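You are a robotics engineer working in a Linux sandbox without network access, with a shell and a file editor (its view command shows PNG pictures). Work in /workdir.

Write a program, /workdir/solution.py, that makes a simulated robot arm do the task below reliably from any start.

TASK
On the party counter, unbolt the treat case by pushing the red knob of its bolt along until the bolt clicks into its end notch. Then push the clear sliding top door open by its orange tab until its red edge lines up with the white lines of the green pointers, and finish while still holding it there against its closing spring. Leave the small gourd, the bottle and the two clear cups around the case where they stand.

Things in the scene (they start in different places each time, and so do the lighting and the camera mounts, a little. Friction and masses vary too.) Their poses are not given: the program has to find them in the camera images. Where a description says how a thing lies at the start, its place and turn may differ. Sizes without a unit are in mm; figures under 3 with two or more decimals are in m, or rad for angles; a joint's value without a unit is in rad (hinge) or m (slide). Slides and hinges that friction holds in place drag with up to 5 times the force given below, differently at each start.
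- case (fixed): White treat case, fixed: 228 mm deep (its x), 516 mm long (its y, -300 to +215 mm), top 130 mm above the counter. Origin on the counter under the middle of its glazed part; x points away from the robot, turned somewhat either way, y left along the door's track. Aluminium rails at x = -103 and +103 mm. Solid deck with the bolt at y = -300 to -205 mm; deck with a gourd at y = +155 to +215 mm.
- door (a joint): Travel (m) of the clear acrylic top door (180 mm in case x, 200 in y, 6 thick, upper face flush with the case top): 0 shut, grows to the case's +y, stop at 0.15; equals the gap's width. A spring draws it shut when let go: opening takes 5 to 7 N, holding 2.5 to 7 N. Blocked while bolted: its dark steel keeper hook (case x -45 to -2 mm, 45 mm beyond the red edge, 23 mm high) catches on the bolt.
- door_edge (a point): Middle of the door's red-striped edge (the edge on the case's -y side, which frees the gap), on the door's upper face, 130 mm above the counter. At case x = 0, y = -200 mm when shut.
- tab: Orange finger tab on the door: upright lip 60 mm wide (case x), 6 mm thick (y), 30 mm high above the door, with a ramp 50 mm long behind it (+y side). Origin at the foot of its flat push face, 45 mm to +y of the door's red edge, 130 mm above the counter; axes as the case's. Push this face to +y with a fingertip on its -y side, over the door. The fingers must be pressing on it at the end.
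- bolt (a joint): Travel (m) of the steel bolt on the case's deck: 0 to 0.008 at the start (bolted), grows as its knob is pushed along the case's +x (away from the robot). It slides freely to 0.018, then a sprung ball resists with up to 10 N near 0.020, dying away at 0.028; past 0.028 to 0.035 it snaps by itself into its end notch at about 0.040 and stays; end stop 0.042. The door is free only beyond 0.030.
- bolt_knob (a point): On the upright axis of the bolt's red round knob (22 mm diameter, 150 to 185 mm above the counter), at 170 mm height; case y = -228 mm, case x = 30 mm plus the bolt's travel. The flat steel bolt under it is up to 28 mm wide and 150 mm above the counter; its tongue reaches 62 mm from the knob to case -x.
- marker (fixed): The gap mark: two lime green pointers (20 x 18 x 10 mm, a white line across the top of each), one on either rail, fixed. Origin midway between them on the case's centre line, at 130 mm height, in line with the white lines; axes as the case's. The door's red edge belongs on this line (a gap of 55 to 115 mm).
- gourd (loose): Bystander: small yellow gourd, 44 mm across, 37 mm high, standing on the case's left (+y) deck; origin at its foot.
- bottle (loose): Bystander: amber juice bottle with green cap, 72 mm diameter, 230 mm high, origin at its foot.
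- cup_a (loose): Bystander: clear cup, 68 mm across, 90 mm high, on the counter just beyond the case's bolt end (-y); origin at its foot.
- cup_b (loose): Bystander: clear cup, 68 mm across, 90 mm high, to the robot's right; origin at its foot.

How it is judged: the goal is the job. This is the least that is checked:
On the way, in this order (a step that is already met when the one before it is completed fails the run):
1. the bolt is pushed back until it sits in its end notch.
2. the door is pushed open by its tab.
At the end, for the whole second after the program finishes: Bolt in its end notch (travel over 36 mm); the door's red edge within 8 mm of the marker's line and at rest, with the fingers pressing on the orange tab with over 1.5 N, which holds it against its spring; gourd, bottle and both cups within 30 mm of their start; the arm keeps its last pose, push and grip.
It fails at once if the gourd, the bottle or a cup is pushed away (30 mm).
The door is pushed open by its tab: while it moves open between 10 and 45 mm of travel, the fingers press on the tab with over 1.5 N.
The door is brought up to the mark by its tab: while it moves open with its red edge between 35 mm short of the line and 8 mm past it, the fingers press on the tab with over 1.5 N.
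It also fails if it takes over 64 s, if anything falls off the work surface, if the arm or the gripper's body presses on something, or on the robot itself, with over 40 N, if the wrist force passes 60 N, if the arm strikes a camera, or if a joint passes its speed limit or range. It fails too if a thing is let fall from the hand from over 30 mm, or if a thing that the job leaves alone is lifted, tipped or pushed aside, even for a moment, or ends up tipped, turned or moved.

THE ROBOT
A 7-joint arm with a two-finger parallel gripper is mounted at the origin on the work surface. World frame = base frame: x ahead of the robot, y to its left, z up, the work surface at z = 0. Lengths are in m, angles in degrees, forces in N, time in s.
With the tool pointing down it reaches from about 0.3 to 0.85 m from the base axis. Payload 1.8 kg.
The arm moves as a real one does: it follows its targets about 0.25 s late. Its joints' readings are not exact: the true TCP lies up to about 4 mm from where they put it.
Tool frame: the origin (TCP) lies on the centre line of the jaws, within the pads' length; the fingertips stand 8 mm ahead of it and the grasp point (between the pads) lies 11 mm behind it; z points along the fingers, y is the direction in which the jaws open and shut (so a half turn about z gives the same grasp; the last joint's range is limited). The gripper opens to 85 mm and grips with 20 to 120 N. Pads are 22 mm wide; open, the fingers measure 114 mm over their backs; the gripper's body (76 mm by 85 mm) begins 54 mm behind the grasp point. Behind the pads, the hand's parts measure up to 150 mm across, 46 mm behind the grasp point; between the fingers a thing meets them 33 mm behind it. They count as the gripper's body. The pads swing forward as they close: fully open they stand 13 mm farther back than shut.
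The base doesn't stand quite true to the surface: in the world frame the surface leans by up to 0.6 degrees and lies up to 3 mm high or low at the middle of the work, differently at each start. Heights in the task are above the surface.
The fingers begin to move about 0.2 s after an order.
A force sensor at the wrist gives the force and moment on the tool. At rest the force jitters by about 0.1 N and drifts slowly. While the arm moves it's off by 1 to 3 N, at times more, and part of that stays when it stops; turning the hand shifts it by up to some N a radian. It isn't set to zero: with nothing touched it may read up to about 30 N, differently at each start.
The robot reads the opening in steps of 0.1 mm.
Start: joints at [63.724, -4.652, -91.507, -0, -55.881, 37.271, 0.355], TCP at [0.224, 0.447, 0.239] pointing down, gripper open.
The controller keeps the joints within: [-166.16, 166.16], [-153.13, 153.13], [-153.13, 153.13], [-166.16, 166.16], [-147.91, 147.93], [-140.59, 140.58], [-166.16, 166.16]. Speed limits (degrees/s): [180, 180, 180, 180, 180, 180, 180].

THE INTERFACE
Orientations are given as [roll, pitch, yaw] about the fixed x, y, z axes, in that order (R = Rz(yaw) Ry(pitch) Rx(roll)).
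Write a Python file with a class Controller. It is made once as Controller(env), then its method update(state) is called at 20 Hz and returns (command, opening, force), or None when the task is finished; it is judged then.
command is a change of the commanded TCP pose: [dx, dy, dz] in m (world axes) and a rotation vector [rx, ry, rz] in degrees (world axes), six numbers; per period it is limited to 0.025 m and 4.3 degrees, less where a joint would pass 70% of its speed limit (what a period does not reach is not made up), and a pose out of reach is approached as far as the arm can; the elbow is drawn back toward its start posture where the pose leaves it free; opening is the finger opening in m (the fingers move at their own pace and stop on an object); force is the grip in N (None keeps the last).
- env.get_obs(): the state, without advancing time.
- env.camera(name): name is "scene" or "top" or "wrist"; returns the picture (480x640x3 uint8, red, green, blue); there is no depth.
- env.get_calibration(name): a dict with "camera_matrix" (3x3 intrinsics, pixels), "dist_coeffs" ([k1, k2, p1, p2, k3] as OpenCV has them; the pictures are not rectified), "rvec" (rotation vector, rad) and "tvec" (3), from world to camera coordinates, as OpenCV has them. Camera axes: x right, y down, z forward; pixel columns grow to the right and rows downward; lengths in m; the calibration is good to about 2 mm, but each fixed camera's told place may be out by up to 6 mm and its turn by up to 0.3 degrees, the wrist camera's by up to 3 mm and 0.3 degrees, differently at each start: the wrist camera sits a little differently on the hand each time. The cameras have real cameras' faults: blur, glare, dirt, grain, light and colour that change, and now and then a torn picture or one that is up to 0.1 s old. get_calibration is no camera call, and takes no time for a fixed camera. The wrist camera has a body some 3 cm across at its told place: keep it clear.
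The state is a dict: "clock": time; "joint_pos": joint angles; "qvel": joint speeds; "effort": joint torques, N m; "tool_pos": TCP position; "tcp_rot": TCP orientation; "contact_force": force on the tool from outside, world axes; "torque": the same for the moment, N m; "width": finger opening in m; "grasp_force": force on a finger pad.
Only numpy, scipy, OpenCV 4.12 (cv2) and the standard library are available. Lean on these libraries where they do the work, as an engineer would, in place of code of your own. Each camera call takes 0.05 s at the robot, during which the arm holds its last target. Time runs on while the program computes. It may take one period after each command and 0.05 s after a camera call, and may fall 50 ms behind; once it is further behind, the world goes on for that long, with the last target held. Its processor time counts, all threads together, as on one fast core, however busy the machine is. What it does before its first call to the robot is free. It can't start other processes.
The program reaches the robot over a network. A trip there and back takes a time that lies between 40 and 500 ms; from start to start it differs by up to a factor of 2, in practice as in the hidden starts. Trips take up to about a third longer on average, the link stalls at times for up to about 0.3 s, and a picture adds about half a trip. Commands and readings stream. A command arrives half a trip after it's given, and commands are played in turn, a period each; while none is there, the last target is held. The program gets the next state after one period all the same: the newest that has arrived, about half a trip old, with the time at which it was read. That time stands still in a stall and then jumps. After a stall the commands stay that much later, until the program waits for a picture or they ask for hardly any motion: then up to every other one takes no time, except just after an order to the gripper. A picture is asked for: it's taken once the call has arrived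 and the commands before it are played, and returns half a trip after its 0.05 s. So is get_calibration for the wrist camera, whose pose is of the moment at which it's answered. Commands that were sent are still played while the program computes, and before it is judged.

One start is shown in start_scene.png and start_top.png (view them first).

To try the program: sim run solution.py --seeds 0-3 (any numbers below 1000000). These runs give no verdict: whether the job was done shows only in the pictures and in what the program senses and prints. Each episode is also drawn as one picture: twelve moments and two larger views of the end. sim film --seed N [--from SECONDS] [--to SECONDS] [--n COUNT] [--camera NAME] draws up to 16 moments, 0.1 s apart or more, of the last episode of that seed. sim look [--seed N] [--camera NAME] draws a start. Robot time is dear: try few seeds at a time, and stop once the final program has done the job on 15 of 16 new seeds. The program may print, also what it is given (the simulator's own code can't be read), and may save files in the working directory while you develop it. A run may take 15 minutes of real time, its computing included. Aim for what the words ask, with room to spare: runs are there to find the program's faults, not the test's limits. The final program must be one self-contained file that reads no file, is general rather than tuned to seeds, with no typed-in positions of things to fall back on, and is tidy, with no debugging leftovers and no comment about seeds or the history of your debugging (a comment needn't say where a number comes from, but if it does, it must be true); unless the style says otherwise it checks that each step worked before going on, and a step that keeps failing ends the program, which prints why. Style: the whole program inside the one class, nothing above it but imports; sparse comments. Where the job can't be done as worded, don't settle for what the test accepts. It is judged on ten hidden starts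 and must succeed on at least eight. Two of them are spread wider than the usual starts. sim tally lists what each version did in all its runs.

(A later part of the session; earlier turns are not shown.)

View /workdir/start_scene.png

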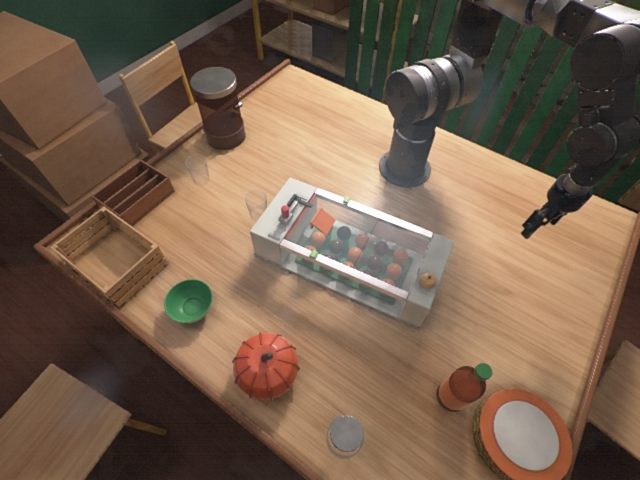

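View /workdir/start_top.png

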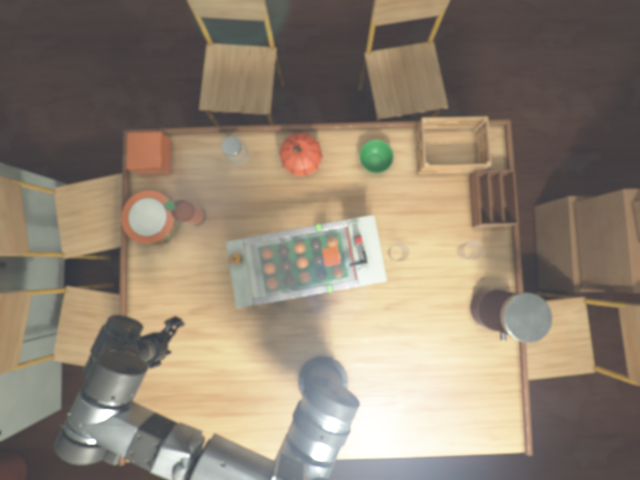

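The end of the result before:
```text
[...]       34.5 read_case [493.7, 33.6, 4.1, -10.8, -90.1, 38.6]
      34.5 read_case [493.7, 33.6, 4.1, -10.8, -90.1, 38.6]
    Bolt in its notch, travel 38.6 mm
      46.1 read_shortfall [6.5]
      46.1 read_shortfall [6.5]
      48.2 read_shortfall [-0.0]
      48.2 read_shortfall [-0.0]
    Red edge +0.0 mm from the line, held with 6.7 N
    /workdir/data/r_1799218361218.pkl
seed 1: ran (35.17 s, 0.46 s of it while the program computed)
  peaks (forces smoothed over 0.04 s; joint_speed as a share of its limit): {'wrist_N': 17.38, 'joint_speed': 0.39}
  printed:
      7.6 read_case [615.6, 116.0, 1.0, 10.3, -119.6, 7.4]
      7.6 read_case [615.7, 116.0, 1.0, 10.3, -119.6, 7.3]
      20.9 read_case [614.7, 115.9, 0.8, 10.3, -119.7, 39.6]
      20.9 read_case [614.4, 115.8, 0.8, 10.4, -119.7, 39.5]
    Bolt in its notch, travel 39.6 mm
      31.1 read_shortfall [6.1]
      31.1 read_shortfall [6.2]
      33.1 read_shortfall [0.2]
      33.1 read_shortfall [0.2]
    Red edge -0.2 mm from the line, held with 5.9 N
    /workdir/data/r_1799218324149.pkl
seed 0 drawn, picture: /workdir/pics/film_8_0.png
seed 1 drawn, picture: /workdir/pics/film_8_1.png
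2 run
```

```bash
cd /workdir; cat > dev/tr.py <<'E'
import pickle,sys,numpy as np
np.set_printoptions(precision=1,suppress=True)
log,pics=pickle.load(open(sys.argv[1],'rb'))
for st,c,p,f in log[::int(sys.argv[2])]:
    if p[2]<180: print('%.2f'%st['clock'],c,p,f,round(st['width']*1e3,1),round(st['grasp_force'],1), np.round(st['tcp_rot'],1))
E
python3 dev/tr.py data/r_1799218361218.pkl 2; echo; python3 dev/tr.py data/r_1799218324149.pkl 2 | head -50
```

View /workdir/pics/film_8_0.png

```text
12.32 [  -3.9 -228.   172. ] [  -4.  -227.7  178.4] [ 0.   0.2 -0.4] 5.0 0.0 [-180.     0.   -10.8]
12.41 [  -3.9 -228.   172. ] [  -4.1 -227.7  175.3] [-0.5  0.1 -0.6] 5.0 0.0 [-180.     0.1  -10.8]
12.53 [  -3.9 -228.   172. ] [  -4.  -227.7  173.2] [ 0.1  0.4 -0.1] 5.0 0.0 [-180.     0.   -10.8]
12.62 [  -3.9 -228.   172. ] [  -3.8 -227.7  172.7] [ 0.1  0.1 -0.1] 5.0 0.0 [-180.     0.   -10.8]
12.69 [  -3.9 -228.   172. ] [  -3.8 -227.7  172.5] [ 0.   0.  -0.2] 5.0 0.0 [-180.    -0.   -10.8]
12.82 [  -3.9 -228.   172. ] [  -3.8 -227.7  172.2] [ 0.2  0.2 -0.2] 5.0 0.0 [-180.    -0.   -10.8]
12.93 [  -3.9 -228.   172. ] [  -3.8 -227.7  172.1] [ 0.1  0.1 -0.2] 5.0 0.0 [-180.     0.   -10.8]
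13.01 [  -3.5 -228.   172. ] [  -3.8 -227.7  172.1] [ 0.2 -0.2  0.1] 5.0 0.0 [-180.     0.   -10.8]
13.13 [  -1.8 -228.   172. ] [  -3.9 -227.7  172. ] [-0.1 -0.   0.2] 5.0 0.0 [-180.     0.   -10.8]
13.22 [   0.4 -228.   172. ] [  -3.9 -227.7  172. ] [ 0.  -0.1  0. ] 5.0 0.0 [-180.     0.   -10.8]
13.32 [   2.5 -228.   172. ] [  -3.9 -227.7  172. ] [-0.  -0.2 -0.1] 5.0 0.0 [-180.     0.   -10.8]
13.43 [   4.7 -228.   172. ] [  -3.7 -227.7  171.6] [-0.4  0.   0.3] 5.0 0.0 [-180.     0.   -10.8]
13.53 [   6.8 -228.   172. ] [  -3.6 -227.8  170.3] [-0.3  0.3 -0.1] 5.0 0.0 [-180.     0.1  -10.8]
13.63 [   9. -228.  172.] [  -3.4 -227.8  168.5] [-0.6 -0.2 -0.7] 5.0 0.0 [-179.9    0.3  -10.8]
13.72 [  11.1 -228.   172. ] [  -1.  -228.3  169.1] [-0.3 -0.  -0.3] 5.0 0.0 [-179.9    0.2  -10.9]
13.81 [  13.2 -228.   172. ] [   1.8 -228.9  170.6] [-0.4 -0.3  0.1] 5.0 0.0 [-180.     0.   -10.9]
13.93 [  15.4 -228.   172. ] [   4.4 -229.3  171.2] [-0.4 -0.6  0.1] 5.0 0.0 [-180.    0.  -11.]
14.03 [  17.5 -228.   172. ] [   6.7 -229.   171.5] [-0.4 -0.2 -0.2] 5.0 0.0 [180.    0.  -10.9]
14.13 [  19.7 -228.   172. ] [   9.2 -228.5  171.7] [-0.3 -0.  -0.2] 5.0 0.0 [180.    0.  -10.9]
14.22 [  21.8 -228.   172. ] [   9.8 -228.4  171.7] [-2.4 -1.1  1.3] 5.0 1.0 [-180.     0.2  -10.9]
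14.32 [  24. -228.  172.] [  12.4 -228.4  171.7] [-2.  -1.2  0.4] 5.0 1.0 [180.    0.2 -10.9]
14.43 [  26.1 -228.   172. ] [  14.9 -228.4  171.7] [-2.2 -1.8  0.2] 5.0 1.0 [180.    0.1 -10.8]
14.53 [  28.3 -228.   172. ] [  17.2 -228.4  171.7] [-2.2 -1.8  0.4] 5.0 1.1 [180.    0.1 -10.8]
14.62 [  30.4 -228.   172. ] [  19.3 -228.4  171.7] [-2.1 -2.2 -0.1] 5.0 1.1 [179.9   0.1 -10.8]
14.73 [  32.6 -228.   172. ] [  21.9 -228.4  171.8] [-2.2 -2.2 -0.3] 5.0 1.1 [179.9   0.1 -10.8]
14.83 [  34.7 -228.   172. ] [  24.1 -228.4  171.8] [-2.4 -2.3 -0.6] 5.0 1.1 [179.9   0.1 -10.8]
14.93 [  36.9 -228.   172. ] [  26.1 -228.4  171.8] [-2.3 -2.5 -0.4] 5.0 1.7 [179.9   0.1 -10.8]
15.03 [  38.6 -228.   172. ] [  26.4 -228.4  171.8] [-5.7 -3.2  2.1] 5.0 2.9 [180.    0.4 -10.8]
15.12 [  39. -228.  172.] [  26.6 -228.3  171.8] [-8.4 -3.7  4.2] 5.0 4.1 [180.    0.6 -10.9]
15.22 [  39. -228.  172.] [  26.9 -228.3  171.8] [-10.4  -4.3   6. ] 5.0 5.4 [-180.     0.9  -10.9]
15.32 [  39. -228.  172.] [  27.1 -228.3  171.9] [-12.9  -4.9   8. ] 5.0 6.7 [-179.9    1.2  -10.9]
15.43 [  39. -228.  172.] [  27.2 -228.3  171.9] [-15.1  -5.3  10.2] 5.0 7.9 [-179.9    1.5  -10.9]
15.52 [  39. -228.  172.] [  27.3 -228.3  171.9] [-16.7  -5.7  11.1] 5.0 8.6 [-179.9    1.6  -11. ]
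15.62 [  39. -228.  172.] [  27.4 -228.2  171.9] [-16.9  -5.7  11.6] 5.0 8.9 [-179.9    1.7  -11. ]
15.73 [  39. -228.  172.] [  27.4 -228.2  171.9] [-17.3  -5.6  11.6] 5.0 9.1 [-179.9    1.8  -11. ]
15.82 [  27.4 -228.2  171.9] [  27.4 -228.2  171.9] [-17.5  -5.7  11.5] 5.0 9.1 [-179.9    1.8  -11. ]
15.93 [  27.4 -228.2  171.9] [  27.4 -228.2  171.9] [-17.4  -5.5  11.7] 5.0 9.1 [-179.9    1.8  -11. ]
16.03 [  27.4 -228.2  171.9] [  27.4 -228.2  171.9] [-17.5  -5.7  11.6] 5.0 9.2 [-179.9    1.8  -11. ]
16.13 [  27.2 -228.2  171.9] [  27.4 -228.2  171.9] [-17.6  -5.7  11.6] 5.0 9.2 [-179.9    1.8  -11. ]
16.22 [  25.2 -228.2  171.9] [  27.4 -228.2  172.1] [-13.9  -6.1   4.2] 5.0 7.2 [-179.9    1.5  -11. ]
16.33 [  21.6 -228.2  171.9] [  27.4 -228.1  172. ] [-10.8  -7.    1. ] 5.0 5.6 [180.    1.  -10.9]
16.40 [  19.6 -228.2  171.9] [  27.4 -228.1  172. ] [-9.7 -7.2 -0.3] 5.0 4.9 [180.    0.8 -10.9]
16.53 [  19.4 -228.2  172. ] [  27.4 -228.1  172. ] [-7.8 -7.3 -1. ] 5.0 4.1 [179.9   0.6 -10.8]
16.63 [  19.4 -228.2  173.7] [  27.2 -228.1  172. ] [-5.9 -7.7 -2.8] 5.0 3.2 [179.9   0.4 -10.8]
16.71 [  19.4 -228.2  179.6] [  27.  -227.4  172.2] [-4.5 -4.8 -1.8] 5.0 2.2 [179.9   0.2 -10.7]
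16.82 [  19.4 -228.2  190.4] [  26.2 -226.5  172.7] [-2.3 -1.8 -1.8] 5.0 1.1 [179.9  -0.1 -10.6]
16.93 [  19.4 -228.2  202.4] [  25.8 -226.6  173.4] [ 0.5 -0.2 -0.2] 5.0 0.0 [179.9  -0.4 -10.6]
17.03 [  19.4 -228.2  210.9] [  23.4 -227.3  174.6] [-0.3 -0.2  0.1] 5.0 0.0 [179.9  -0.3 -10.7]
17.12 [  19.4 -228.2  214.4] [  21.8 -227.8  176.7] [ 0.3 -0.2  0.5] 5.0 0.0 [179.9  -0.2 -10.7]
25.64 [  12. -228.  172.] [  11.9 -227.9  177.7] [-0.1  0.2  0.1] 5.0 0.0 [-180.     0.   -10.8]
25.76 [  12. -228.  172.] [  11.7 -227.9  174.3] [-0.1  0.2  0.5] 5.0 0.0 [-180.     0.1  -10.8]
25.86 [  12. -228.  172.] [  11.9 -227.9  173.1] [-0.1  0.2  0.3] 5.0 0.0 [-180.     0.   -10.8]
25.96 [  12. -228.  172.] [  12.1 -227.9  172.7] [-0.  -0.1  0.4] 5.0 0.0 [180.    0.  -10.8]
26.05 [  12. -228.  172.] [  12.1 -227.9  172.4] [0.  0.1 0.6] 5.0 0.0 [180.   -0.  -10.8]
26.15 [  12. -228.  172.] [  12.1 -227.9  172.2] [ 0.1 -0.1  0.4] 5.0 0.0 [180.    0.  -10.8]
26.25 [  12.1 -228.   172. ] [  12.1 -227.9  172.1] [ 0.1  0.1 -0. ] 5.0 0.0 [180.    0.  -10.8]
26.34 [  13.2 -228.   172. ] [  12.1 -227.9  172.1] [-0.  -0.1 -0.2] 5.0 0.0 [180.    0.  -10.8]
26.44 [  15.2 -228.   172. ] [  12.  -227.9  172. ] [-0.   0.  -0.1] 5.0 0.0 [180.    0.  -10.8]
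26.55 [  17.4 -228.   172. ] [  12.  -227.9  172. ] [-0.  -0.2 -0.3] 5.0 0.0 [180.    0.  -10.8]
26.66 [  19.5 -228.   172. ] [  12.1 -227.9  171.9] [-0.2  0.2  0.1] 5.0 0.0 [180.    0.  -10.8]
26.74 [  21.7 -228.   172. ] [  12.2 -228.   171.2] [-0.1 -0.1 -0.1] 5.0 0.0 [-180.     0.1  -10.8]
26.86 [  23.8 -228.   172. ] [  12.2 -228.   169. ] [-0.5 -0.1 -0.3] 5.0 0.0 [-180.     0.2  -10.8]
26.92 [  25.9 -228.   172. ] [  12.9 -228.1  168.4] [-0.4  0.2 -0.9] 5.0 0.0 [-179.9    0.3  -10.8]
26.92 [  28.1 -228.   172. ] [  12.9 -228.1  168.4] [-0.4  0.2 -0.9] 5.0 0.0 [-179.9    0.3  -10.8]
27.16 [  30.2 -228.   172. ] [  19.6 -229.4  171.1] [ 0.  -0.3 -0.3] 5.0 0.0 [180.    0.  -10.9]
27.25 [  32.4 -228.   172. ] [  21.  -229.   171.3] [ 0.2  0.1 -0.6] 5.0 0.0 [-180.     0.   -10.9]
27.32 [  34.5 -228.   172. ] [  21.7 -228.7  171.5] [ 0.2  0.4 -0.3] 5.0 0.0 [-180.     0.   -10.9]
27.45 [  36.6 -228.   172. ] [  23.4 -228.3  171.9] [-0.1  0.1 -0. ] 5.0 0.0 [180.    0.  -10.8]
27.54 [  38.8 -228.   172. ] [  25.1 -228.1  171.9] [ 0.   0.2 -0.2] 5.0 0.0 [180.    0.  -10.8]
27.65 [  40.8 -228.   172. ] [  25.9 -228.   171.9] [-2.6 -0.6  1.6] 5.0 1.4 [-180.     0.2  -10.8]
27.76 [  41.9 -228.   172. ] [  26.1 -228.   171.9] [-6.3 -0.8  4.6] 5.0 3.1 [-180.     0.5  -10.8]
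27.82 [  42. -228.  172.] [  26.3 -228.   171.9] [-8.2 -1.2  5.9] 5.0 4.0 [-180.     0.7  -10.8]
27.93 [  42. -228.  172.] [  26.5 -228.   171.9] [-11.1  -1.6   8.7] 5.0 5.4 [-179.9    1.   -10.8]
28.03 [  42. -228.  172.] [  26.7 -227.9  172. ] [-13.3  -1.5  10.9] 5.0 6.7 [-179.9    1.3  -10.9]
28.12 [  42. -228.  172.] [  26.9 -227.9  172. ] [-15.4  -1.7  12.5] 5.0 7.8 [-179.9    1.6  -10.9]
28.26 [  42. -228.  172.] [  27.1 -227.9  172. ] [-18.5  -1.8  14.7] 5.0 9.4 [-179.9    2.   -10.9]
28.36 [  42. -228.  172.] [  32.3 -228.   172. ] [-9.  -0.4  7.7] 5.0 4.7 [-179.9    1.4  -10.9]
28.42 [  42. -228.  172.] [  37.2 -228.1  172. ] [-4.1  0.5  3.4] 5.0 1.7 [-180.     0.7  -10.8]
28.42 [  42. -228.  172.] [  37.2 -228.1  172. ] [-4.1  0.5  3.4] 5.0 1.7 [-180.     0.7  -10.8]
28.42 [  42. -228.  172.] [  37.2 -228.1  172. ] [-4.1  0.5  3.4] 5.0 1.7 [-180.     0.7  -10.8]
28.76 [  42. -228.  172.] [  42.  -228.6  172. ] [ 0.1  0.3 -0.2] 5.0 0.0 [179.9   0.  -10.8]
28.85 [  42. -228.  172.] [  42.2 -228.7  172. ] [ 0.1  0.2 -0.4] 5.0 0.0 [179.9  -0.  -10.8]
28.96 [  42.4 -228.   172. ] [  42.3 -228.4  172. ] [ 0.   0.2 -0.2] 5.0 0.0 [179.9  -0.  -10.8]
29.04 [  43.1 -228.   172. ] [  42.4 -228.2  172. ] [-0.1  0.2 -0.3] 5.0 0.0 [179.9  -0.  -10.8]
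29.15 [  43.9 -228.   172. ] [  42.4 -228.1  172. ] [ 0.1  0.  -0.3] 5.0 0.0 [180.   -0.  -10.8]
29.24 [  44.6 -228.   172. ] [  42.4 -228.1  172. ] [-0.1 -0.  -0.3] 5.0 0.0 [180.   -0.  -10.8]
29.36 [  45.4 -228.   172. ] [  42.7 -228.   172.2] [-0.2 -0.  -0.2] 5.0 0.0 [180.   -0.1 -10.8]
29.45 [  46.1 -228.   172. ] [  43.3 -228.1  172.3] [-0.3  0.1 -0.3] 5.0 0.0 [180.   -0.1 -10.8]
29.56 [  46.9 -228.   172. ] [  43.7 -228.2  172. ] [-0.3  0.1 -0.5] 5.0 0.0 [180.   -0.1 -10.8]
29.62 [  47.6 -228.   172. ] [  44.1 -228.   171.9] [-0.1  0.3 -0.7] 5.0 0.0 [180.   -0.1 -10.8]
29.76 [  48. -228.  172.] [  45.  -227.9  171.9] [-0.1  0.4 -0.2] 5.0 0.0 [180.   -0.  -10.8]
29.85 [  48. -228.  172.] [  45.1 -227.9  171.8] [-0.2  0.3 -0.3] 5.0 0.1 [180.    0.  -10.8]
29.96 [  48. -228.  172.] [  45.1 -227.8  171.8] [-1.2 -0.1  0.5] 5.0 0.6 [-180.     0.2  -10.8]
30.02 [  48. -228.  172.] [  45.1 -227.8  171.8] [-2.2 -0.2  0.9] 5.0 0.9 [-180.     0.2  -10.8]
30.13 [  48. -228.  172.] [  46.3 -227.9  171.8] [-2.1 -0.1  0.9] 5.0 0.9 [-180.     0.2  -10.8]
30.15 [  48. -228.  172.] [  46.5 -227.9  171.8] [-2.  -0.2  1. ] 5.0 0.9 [-180.     0.1  -10.8]
30.35 [  48. -228.  172.] [  47.4 -227.9  171.8] [-1.7  0.1  0.2] 5.0 0.9 [180.    0.1 -10.8]
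30.46 [  48. -228.  172.] [  47.6 -227.9  171.8] [-1.8 -0.4  0.4] 5.0 0.9 [-180.     0.1  -10.8]
30.55 [  47.2 -228.   172. ] [  47.7 -227.9  171.8] [-1.7 -0.6 -0. ] 5.0 0.9 [-180.     0.1  -10.8]
30.65 [  44. -228.  172.] [  47.7 -227.9  171.8] [-1.6 -0.2 -0.1] 5.0 0.9 [-180.     0.1  -10.8]
30.75 [  40.8 -228.   172. ] [  47.7 -227.9  171.8] [-1.8 -0.3 -0.3] 5.0 0.9 [-180.     0.1  -10.8]
30.85 [  40. -228.  172.] [  47.8 -227.9  171.8] [-1.6 -0.2 -0.3] 5.0 0.9 [-180.     0.1  -10.8]
30.95 [  40.  -228.   172.6] [  47.7 -227.9  171.8] [-1.8 -0.3 -0.2] 5.0 0.9 [-180.     0.1  -10.8]
31.05 [  40.  -228.   176.1] [  47.7 -227.8  172.1] [-1.  -0.1 -1.6] 5.0 0.5 [-180.    -0.   -10.8]
31.16 [  40.  -228.   184.6] [  47.6 -227.6  173.5] [ 0.3  0.3 -0. ] 5.0 0.0 [179.9  -0.4 -10.8]
31.25 [  40.  -228.   196.6] [  45.  -227.2  173.6] [ 0.2  0.4 -0.6] 5.0 0.0 [179.9  -0.3 -10.7]
31.36 [  40.  -228.   207.3] [  42.4 -226.7  173.1] [-0.2  0.1 -0.4] 5.0 0.0 [180.   -0.1 -10.7]
31.45 [  40.  -228.   213.2] [  41.9 -226.6  174.4] [ 0.2 -0.  -0. ] 5.0 0.0 [180.   -0.2 -10.7]
31.55 [  40.  -228.   214.9] [  38.6 -226.2  176.6] [-0.4  0.2 -0.9] 5.0 0.0 [-179.9    0.2  -10.7]
38.81 [  11.  -179.   153.4] [  11.  -178.9  175.2] [-0.3  0.1 -0.1] 5.0 0.0 [ 180.     0.  -100.8]
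38.92 [  11.  -179.   149.9] [  11.  -178.9  170.4] [-0.2  0.2  0.1] 5.0 0.0 [ 180.     0.  -100.8]
39.02 [  11. -179.  149.] [  11.  -178.9  165.7] [-0.1  0.2 -0.2] 5.0 0.0 [ 180.     0.  -100.8]
39.11 [  11. -179.  149.] [  11.  -178.9  162. ] [-0.5  0.5 -0.3] 5.0 0.0 [ 180.     0.  -100.8]
39.19 [  11. -179.  149.] [  11.  -178.9  158.3] [-0.6  0.1 -0.4] 5.0 0.0 [ 180.     0.  -100.8]
39.32 [  11. -179.  149.] [  10.8 -178.7  153.3] [-0.4  0.  -0.3] 5.0 0.0 [ 180.     0.  -100.8]
39.41 [  11. -179.  149.] [  10.8 -178.7  151.1] [-0.2  0.1 -0.2] 5.0 0.0 [ 180.     0.  -100.8]
39.52 [  11. -179.  149.] [  11.  -178.7  149.9] [-0.4  0.2 -0. ] 5.0 0.0 [-180.     0.  -100.8]
39.61 [  11. -179.  149.] [  11.1 -178.7  149.6] [-0.2  0.4  0.1] 5.0 0.0 [-180.     0.  -100.8]
39.72 [  11. -179.  149.] [  11.1 -178.7  149.3] [-0.3  0.2  0.1] 5.0 0.0 [-180.     0.  -100.8]
39.82 [  11. -179.  149.] [  11.1 -178.7  149.2] [-0.3  0.3  0.2] 5.0 0.0 [-180.     0.  -100.8]
39.92 [  11.  -178.9  149. ] [  11.1 -178.7  149.1] [0.  0.1 0.1] 5.0 0.0 [-180.     0.  -100.8]
40.02 [  11.  -178.2  149. ] [  11.1 -178.7  149. ] [-0.  -0.1 -0.1] 5.0 0.0 [-180.     0.  -100.8]
40.10 [  11.  -176.8  149. ] [  11.  -178.7  149. ] [-0.2 -0.  -0.1] 5.0 0.0 [-180.     0.  -100.8]
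40.20 [  11.  -175.4  149. ] [  11.  -178.7  149. ] [-0.   0.1 -0.1] 5.0 0.0 [-180.     0.  -100.8]
40.33 [  11.  -173.9  149. ] [  11.  -178.7  149. ] [ 0.  -0.2 -0.2] 5.0 0.0 [-180.     0.  -100.8]
40.42 [  11.  -172.5  149. ] [  11.  -178.7  148.9] [-0.1  0.1 -0.1] 5.0 0.0 [ 180.     0.  -100.8]
40.52 [  11. -171.  149.] [  10.8 -178.7  148.8] [ 0.  -0.1 -0. ] 5.0 0.0 [ 180.     0.  -100.9]
40.61 [  11.  -169.6  149. ] [  10.7 -178.2  148.6] [ 0.  -0.2 -0.3] 5.0 0.0 [ 180.    0. -101.]
40.70 [  11.  -168.1  149. ] [  10.8 -176.6  148.5] [ 0.  -0.4 -0. ] 5.0 0.0 [ 179.9    0.  -101. ]
40.83 [  11.  -166.7  149. ] [  10.9 -174.2  148.2] [-0.2 -0.1 -0.4] 5.0 0.0 [ 179.9    0.  -100.9]
40.92 [  11.  -165.2  149. ] [  10.9 -172.5  148. ] [-0.1 -0.1 -0.2] 5.0 0.0 [ 179.9    0.  -100.8]
41.00 [  11.  -163.8  149. ] [  10.9 -171.1  147.9] [-0.2 -0.3 -0.3] 5.0 0.0 [ 179.9    0.  -100.8]
41.12 [  11.  -162.3  149. ] [  10.9 -169.   147.7] [-0.2 -0.1 -0.2] 5.0 0.0 [ 179.9    0.  -100.8]
41.23 [  11.  -160.9  149. ] [  11.1 -167.6  147.9] [ 0.1 -0.2 -0.3] 5.0 0.0 [ 179.9    0.  -100.8]
41.31 [  11.  -159.4  149. ] [  11.2 -167.1  148.1] [ 0.1 -3.8 -1.5] 5.0 1.7 [ 180.    -0.  -100.8]
41.42 [  11.  -158.3  149. ] [  11.2 -166.   148.2] [ 0.4 -5.  -3.8] 5.0 2.4 [-180.    -0.  -100.9]
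41.52 [  11. -158.  149.] [  11.2 -164.3  148.2] [ 0.2 -5.2 -5.2] 5.0 2.4 [-180.    -0.1 -100.8]
41.62 [  11. -158.  149.] [  11.2 -162.8  148.3] [ 0.3 -5.1 -5.6] 5.0 2.4 [-180.    -0.  -100.8]
41.72 [  11. -158.  149.] [  11.2 -161.3  148.6] [-0.1 -4.9 -5.5] 5.0 2.4 [-180.    -0.1 -100.8]
41.83 [  11. -158.  149.] [  11.2 -159.8  148.7] [-0.3 -5.1 -5.4] 5.0 2.4 [-180.    -0.  -100.8]
41.92 [  11. -158.  149.] [  11.2 -159.1  148.9] [ 0.2 -5.2 -5.5] 5.0 2.4 [-180.    -0.  -100.8]
42.02 [  11. -158.  149.] [  11.2 -158.7  148.9] [ 0.5 -5.  -6. ] 5.0 2.4 [-180.    -0.  -100.8]
42.12 [  11.  -157.4  149. ] [  11.2 -158.5  148.9] [ 0.5 -5.1 -6.1] 5.0 2.4 [-180.    -0.  -100.8]
42.23 [  11. -155.  149.] [  11.2 -158.5  148.9] [ 0.6 -5.  -5.5] 5.0 2.4 [-180.    -0.  -100.8]
42.31 [  11.  -152.1  149. ] [  11.2 -158.4  149. ] [ 0.6 -5.1 -5.2] 5.0 2.4 [-180.    -0.1 -100.8]
42.42 [  11.  -149.1  149. ] [  11.2 -158.4  149. ] [ 0.4 -5.3 -5.5] 5.0 2.4 [-180.    -0.1 -100.8]
42.51 [  11.  -146.1  149. ] [  11.2 -158.1  149. ] [ 0.6 -5.5 -5.5] 5.0 2.4 [-180.    -0.1 -100.8]
42.62 [  11.  -143.2  149. ] [  11.2 -156.5  149. ] [ 0.5 -5.5 -5.7] 5.0 2.5 [-180.    -0.1 -100.8]
42.72 [  11.  -140.2  149. ] [  11.2 -154.6  149.2] [ 0.3 -5.3 -5.6] 5.0 2.5 [-180.    -0.1 -100.8]
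42.83 [  11.  -137.2  149. ] [  11.2 -151.8  149.3] [ 0.7 -5.  -5.1] 5.0 2.5 [-180.    -0.1 -100.8]
42.92 [  11.  -134.3  149. ] [  11.2 -149.2  149.3] [ 0.3 -5.5 -5. ] 5.0 2.5 [-180.    -0.1 -100.8]
43.02 [  11.  -131.3  149. ] [  11.2 -146.3  149.3] [ 0.3 -5.4 -4.9] 5.0 2.6 [-180.    -0.1 -100.8]
43.10 [  11.  -128.3  149. ] [  11.3 -143.9  149.3] [ 0.6 -5.7 -4.9] 5.0 2.6 [-180.    -0.1 -100.8]
43.21 [  11.  -125.4  149. ] [  11.3 -140.7  149.3] [ 0.6 -5.5 -4.9] 5.0 2.6 [-180.    -0.1 -100.8]
43.28 [  11.  -122.4  149. ] [  11.3 -138.5  149.4] [ 0.6 -5.7 -4.7] 5.0 2.6 [-180.    -0.1 -100.8]
43.42 [  11.  -119.4  149. ] [  11.3 -134.3  149.4] [ 0.7 -5.6 -5. ] 5.0 2.7 [-180.    -0.1 -100.8]
43.51 [  11.  -116.5  149. ] [  11.3 -131.8  149.4] [ 0.7 -5.5 -4.8] 5.0 2.7 [-180.    -0.1 -100.8]
43.61 [  11.  -113.5  149. ] [  11.4 -128.9  149.4] [ 0.8 -5.9 -4.8] 5.0 2.7 [-180.    -0.1 -100.8]
43.72 [  11.  -110.5  149. ] [  11.4 -125.7  149.4] [ 0.5 -5.9 -4.9] 5.0 2.7 [-180.    -0.1 -100.8]
43.81 [  11.  -107.6  149. ] [  11.4 -123.   149.4] [ 1.  -5.9 -4.6] 5.0 2.7 [-180.    -0.1 -100.8]
43.88 [  11.  -104.6  149. ] [  11.4 -121.   149.5] [ 1.3 -6.  -4.6] 5.0 2.7 [-179.9   -0.1 -100.8]
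44.02 [  11.  -101.7  149. ] [  11.4 -116.6  149.5] [ 1.5 -5.9 -4.5] 5.0 2.8 [-179.9   -0.1 -100.8]
44.12 [ 11.  -98.7 149. ] [  11.5 -113.6  149.5] [ 1.5 -5.7 -4.7] 5.0 2.8 [-179.9   -0.1 -100.8]
44.22 [ 11.  -95.7 149. ] [  11.5 -111.6  149.5] [ 1.8 -5.8 -4.9] 5.0 2.8 [-179.9   -0.1 -100.8]
44.32 [ 11.  -92.8 149. ] [  11.5 -109.3  149.5] [ 1.7 -5.8 -4.9] 5.0 2.8 [-179.9   -0.1 -100.8]
44.42 [ 11.  -89.8 149. ] [  11.5 -106.5  149.5] [ 1.8 -5.6 -4.9] 5.0 2.8 [-179.9   -0.1 -100.8]
44.52 [ 11.  -86.8 149. ] [  11.5 -103.9  149.5] [ 2.8 -5.7 -5.1] 5.0 2.9 [-179.9   -0.1 -100.8]
44.62 [ 11.  -83.9 149. ] [  11.5 -101.   149.6] [ 2.7 -6.2 -5. ] 5.0 2.9 [-179.8   -0.1 -100.8]
44.72 [ 11.  -80.9 149. ] [ 11.5 -98.1 149.6] [ 3.2 -6.1 -5.5] 5.0 2.9 [-179.8   -0.1 -100.8]
44.78 [ 11.  -77.9 149. ] [ 11.5 -96.2 149.6] [ 3.1 -6.  -5.5] 5.0 2.9 [-179.8   -0.1 -100.8]
44.88 [ 11. -75. 149.] [ 11.5 -93.2 149.6] [ 3.9 -6.1 -5.5] 5.0 2.9 [-179.8   -0.1 -100.8]
45.02 [ 11. -72. 149.] [ 11.5 -89.3 149.7] [ 4.2 -6.3 -4.7] 5.0 3.0 [-179.7   -0.1 -100.8]
45.12 [ 11. -69. 149.] [ 11.4 -86.1 149.8] [ 4.5 -6.6 -4.4] 5.0 3.0 [-179.7   -0.1 -100.8]
45.23 [ 11.  -66.1 149. ] [ 11.3 -83.2 149.9] [ 4.7 -6.6 -3.8] 5.0 3.0 [-179.7   -0.  -100.8]
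45.33 [ 11.  -63.7 149. ] [ 11.3 -80.3 149.9] [ 5.3 -6.2 -4.5] 5.0 3.0 [-179.6   -0.  -100.8]
45.42 [ 11.  -63.1 149. ] [ 11.1 -77.3 150. ] [ 4.8 -6.5 -1.5] 5.0 3.0 [-179.6   -0.  -100.8]
45.52 [ 11.  -63.1 149. ] [ 11.2 -74.7 150. ] [ 5.2 -6.6 -1.1] 5.0 3.1 [-179.6   -0.  -100.9]
45.56 [ 11.  -63.1 149. ] [ 11.2 -73.4 150.1] [ 5.1 -6.9 -1.1] 5.0 3.1 [-179.6   -0.  -100.9]
45.73 [ 11.  -63.1 149. ] [ 11.2 -68.6 150.1] [ 5.5 -6.4 -1. ] 5.0 3.1 [-179.6   -0.  -100.8]
45.83 [ 11.  -63.1 149. ] [ 11.2 -66.4 150.1] [ 5.4 -6.4 -0.7] 5.0 3.1 [-179.6   -0.  -100.8]
45.92 [ 11.  -63.1 149. ] [ 11.2 -65.1 150.1] [ 5.2 -6.2 -0.8] 5.0 3.1 [-179.6   -0.  -100.8]
46.02 [ 11.  -63.1 149. ] [ 11.2 -64.5 150.1] [ 5.2 -6.3 -1. ] 5.0 3.1 [-179.6   -0.  -100.8]
46.12 [ 11.  -63.1 149. ] [ 11.2 -64.3 150.1] [ 5.2 -6.5 -0.6] 5.0 3.1 [-179.6   -0.  -100.8]
46.98 [ 11.  -62.6 149. ] [ 11.2 -64.1 150.1] [ 5.2 -6.3 -0.8] 5.0 3.1 [-179.6   -0.  -100.8]
47.10 [ 11.  -61.7 149. ] [ 11.2 -64.1 150.1] [ 5.3 -6.4 -0.7] 5.0 3.1 [-179.6   -0.  -100.8]
47.18 [ 11.  -60.8 149. ] [ 11.2 -64.1 150.1] [ 5.1 -6.2 -0.8] 5.0 3.1 [-179.6   -0.  -100.8]
47.29 [ 11.  -59.8 149. ] [ 11.2 -64.  150.1] [ 5.3 -6.6 -0.8] 5.0 3.1 [-179.6   -0.  -100.9]
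47.39 [ 11.  -58.9 149. ] [ 11.2 -63.7 150.1] [ 5.3 -6.6 -0.7] 5.0 3.1 [-179.6   -0.  -100.9]
47.50 [ 11. -58. 149.] [ 11.2 -63.1 150.1] [ 5.6 -6.6 -1. ] 5.0 3.1 [-179.6   -0.  -100.9]
47.59 [ 11.  -57.1 149. ] [ 11.2 -62.4 150.1] [ 5.4 -6.6 -0.8] 5.0 3.1 [-179.6   -0.  -100.9]
47.70 [ 11.  -56.6 149. ] [ 11.2 -61.5 150.1] [ 5.3 -6.7 -0.7] 5.0 3.1 [-179.6   -0.  -100.9]
47.79 [ 11.  -56.6 149. ] [ 11.2 -60.6 150.1] [ 5.  -6.6 -0.6] 5.0 3.1 [-179.6   -0.  -100.9]
47.90 [ 11.  -56.6 149. ] [ 11.3 -59.6 150.1] [ 5.3 -6.4 -0.4] 5.0 3.1 [-179.6   -0.  -100.9]
48.00 [ 11.  -56.6 149. ] [ 11.3 -58.8 150.1] [ 5.1 -6.5 -0.4] 5.0 3.1 [-179.6   -0.  -100.8]
48.09 [ 11.  -56.6 149. ] [ 11.3 -58.2 150.1] [ 5.2 -6.5 -0.5] 5.0 3.1 [-179.6   -0.  -100.8]
48.18 [ 11.  -56.6 149. ] [ 11.3 -57.9 150.1] [ 5.  -6.6 -0.4] 5.0 3.1 [-179.6   -0.  -100.8]

12.33 [   2.4 -228.   172. ] [   1.5 -227.8  176.4] [ 0.  -0.5  0. ] 5.0 0.0 [179.9   0.1  10.3]
12.43 [   2.4 -228.   172. ] [   1.4 -227.7  173.6] [-0.3 -0.2  0.1] 5.0 0.0 [179.9   0.1  10.3]
12.54 [   2.4 -228.   172. ] [   1.6 -227.8  172.4] [-0.3  0.1  0.2] 5.0 0.0 [179.9   0.1  10.3]
12.62 [   2.4 -228.   172. ] [   1.8 -227.9  172.1] [-0.1  0.2  0.3] 5.0 0.0 [179.9   0.   10.3]
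12.73 [   2.4 -228.   172. ] [   1.9 -227.9  171.8] [-0.3  0.1  0.5] 5.0 0.0 [179.9   0.   10.3]
12.84 [   2.4 -228.   172. ] [   1.9 -227.9  171.6] [-0.1  0.2  0.2] 5.0 0.0 [179.9   0.   10.3]
12.93 [   2.8 -228.   172. ] [   2.  -228.   171.6] [ 0.  -0.1  0. ] 5.0 0.0 [179.9  -0.   10.3]
13.04 [   4.5 -228.   172. ] [   2.1 -228.   171.5] [-0. -0. -0.] 5.0 0.0 [179.9  -0.   10.3]
13.12 [   6.7 -228.   172. ] [   2.1 -228.   171.4] [0.2 0.  0.1] 5.0 0.0 [179.9  -0.   10.3]
13.21 [   8.8 -228.   172. ] [   2.2 -228.   171.4] [-0.1 -0.1  0.2] 5.0 0.0 [179.9  -0.   10.3]
13.33 [  11. -228.  172.] [   2.1 -228.   170.7] [ 0.2 -0.   0.1] 5.0 0.0 [179.9   0.   10.3]
13.44 [  13.2 -228.   172. ] [   1.6 -227.8  168.3] [-0.4 -0.2 -0.5] 5.0 0.0 [180.    0.2  10.3]
13.54 [  15.3 -228.   172. ] [   2.9 -228.3  167.8] [ 0.1 -0.1 -0.5] 5.0 0.0 [180.    0.3  10.3]
13.64 [  17.5 -228.   172. ] [   5.  -229.   169.6] [-0.  -0.1 -0.4] 5.0 0.0 [180.    0.2  10.2]
13.74 [  19.6 -228.   172. ] [   7.7 -229.9  170.5] [ 0.2 -0.5 -0.1] 5.0 0.0 [179.9   0.1  10.2]
13.82 [  21.8 -228.   172. ] [   9.8 -229.5  170.7] [ 0.3 -0.2 -0.8] 5.0 0.0 [179.9   0.1  10.2]
13.93 [  23.9 -228.   172. ] [  12.6 -228.8  170.9] [-0.1  0.  -0.4] 5.0 0.0 [179.9   0.1  10.2]
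14.04 [  26.1 -228.   172. ] [  14.5 -228.6  171. ] [-1.  -1.3 -0.1] 5.0 0.6 [179.9   0.2  10.3]
14.12 [  28.2 -228.   172. ] [  16.6 -228.5  171. ] [-0.9 -1.7 -0.7] 5.0 0.7 [179.9   0.1  10.3]
14.24 [  30.4 -228.   172. ] [  19.3 -228.4  171. ] [-1.  -1.6 -0.4] 5.0 0.7 [179.9   0.1  10.3]
14.33 [  32.5 -228.   172. ] [  21.5 -228.1  171.1] [-1.3 -1.8 -0.6] 5.0 0.7 [179.9   0.1  10.3]
14.44 [  34.7 -228.   172. ] [  23.9 -228.   171.1] [-1.3 -1.3 -1.3] 5.0 0.6 [179.9   0.1  10.3]
14.53 [  36.8 -228.   172. ] [  24.9 -227.9  171.1] [-3.3 -2.1  0.2] 5.0 1.8 [179.9   0.2  10.3]
14.62 [  38.6 -228.   172. ] [  25.2 -227.9  171.2] [-6.  -2.2  2. ] 5.0 3.3 [180.    0.5  10.3]
14.73 [  39. -228.  172.] [  25.5 -227.9  171.2] [-9.1 -2.7  4.1] 5.0 4.7 [-179.9    0.8   10.2]
14.83 [  39. -228.  172.] [  25.7 -227.8  171.2] [-11.7  -3.4   6. ] 5.0 6.2 [-179.9    1.1   10.2]
14.93 [  39. -228.  172.] [  25.9 -227.8  171.3] [-14.3  -3.5   7.6] 5.0 7.4 [-179.8    1.3   10.2]
15.04 [  39. -228.  172.] [  27.7 -227.9  171.3] [-13.1  -3.    6.7] 5.0 6.4 [-179.8    1.3   10.2]
15.13 [  39. -228.  172.] [  33.2 -227.9  171.2] [-4.7 -3.   1.7] 5.0 2.7 [-180.     0.7   10.3]
15.23 [  39. -228.  172.] [  36.3 -228.   171.1] [-2.  -1.6 -0.4] 5.0 1.0 [180.    0.3  10.3]
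15.33 [  39. -228.  172.] [  38.5 -227.6  171.3] [ 0.3 -0.3 -0.6] 5.0 0.0 [179.9   0.   10.4]
15.43 [  39. -228.  172.] [  38.9 -227.3  171.7] [ 0.2 -0.3  0.1] 5.0 0.0 [179.9  -0.   10.4]
15.53 [  39. -228.  172.] [  38.8 -227.4  171.5] [ 0.  -0.3 -0.5] 5.0 0.0 [179.9  -0.   10.4]
15.63 [  39.4 -228.   172. ] [  38.9 -227.3  171.6] [-0.  -0.3 -0.5] 5.0 0.0 [179.9  -0.   10.4]
15.74 [  40.1 -228.   172. ] [  38.8 -227.4  171.6] [-0.1 -0.1 -0.5] 5.0 0.0 [179.9  -0.   10.4]
15.83 [  40.9 -228.   172. ] [  38.9 -227.3  171.6] [-0.  -0.1 -0.4] 5.0 0.0 [179.9  -0.   10.4]
15.94 [  41.6 -228.   172. ] [  38.9 -227.4  171.6] [-0.1 -0.3 -0.2] 5.0 0.0 [179.9  -0.   10.4]
16.04 [  42.4 -228.   172. ] [  39.1 -227.4  171.2] [-0.3 -0.2 -0.5] 5.0 0.0 [179.9   0.   10.4]
16.14 [  43.1 -228.   172. ] [  39.7 -227.7  171.2] [-0.2 -0.3 -0.4] 5.0 0.0 [179.9  -0.   10.4]
16.24 [  43.9 -228.   172. ] [  40.4 -227.8  171.2] [-0.2 -0.  -0.1] 5.0 0.0 [179.9  -0.   10.3]
16.33 [  44.6 -228.   172. ] [  40.9 -228.   171.2] [-0.1 -0.1 -0.1] 5.0 0.0 [179.9  -0.   10.3]
16.44 [  45. -228.  172.] [  41.5 -228.2  171.2] [-0.1 -0.2 -0.2] 5.0 0.0 [179.9  -0.   10.3]
16.52 [  45. -228.  172.] [  41.9 -228.4  171.3] [-0.1 -0.2 -0.5] 5.0 0.0 [179.9   0.   10.3]
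16.64 [  45. -228.  172.] [  42.7 -228.4  171.3] [ 0.2 -0.1 -0.2] 5.0 0.0 [179.9   0.   10.3]
16.74 [  45. -228.  172.] [  43.3 -228.4  171.3] [ 0.  -0.1 -0.1] 5.0 0.0 [179.9   0.   10.3]
16.83 [  45. -228.  172.] [  43.8 -228.   171.2] [-0.1 -0.1 -0.6] 5.0 0.0 [179.9   0.   10.3]
16.94 [  45. -228.  172.] [  44.1 -227.9  171.3] [-0.1 -0.2 -0.1] 5.0 0.0 [179.9   0.   10.3]
17.04 [  44.8 -228.   172. ] [  44.2 -227.7  171.3] [-0.2 -0.3 -0.3] 5.0 0.0 [179.9   0.   10.3]
17.14 [  42.8 -228.   172. ] [  44.3 -227.7  171.4] [-0.1 -0.2 -0.3] 5.0 0.0 [179.9   0.   10.3]
17.23 [  39.2 -228.   172. ] [  44.3 -227.6  171.4] [-0.1 -0.2 -0.1] 5.0 0.0 [179.9   0.   10.3]
```

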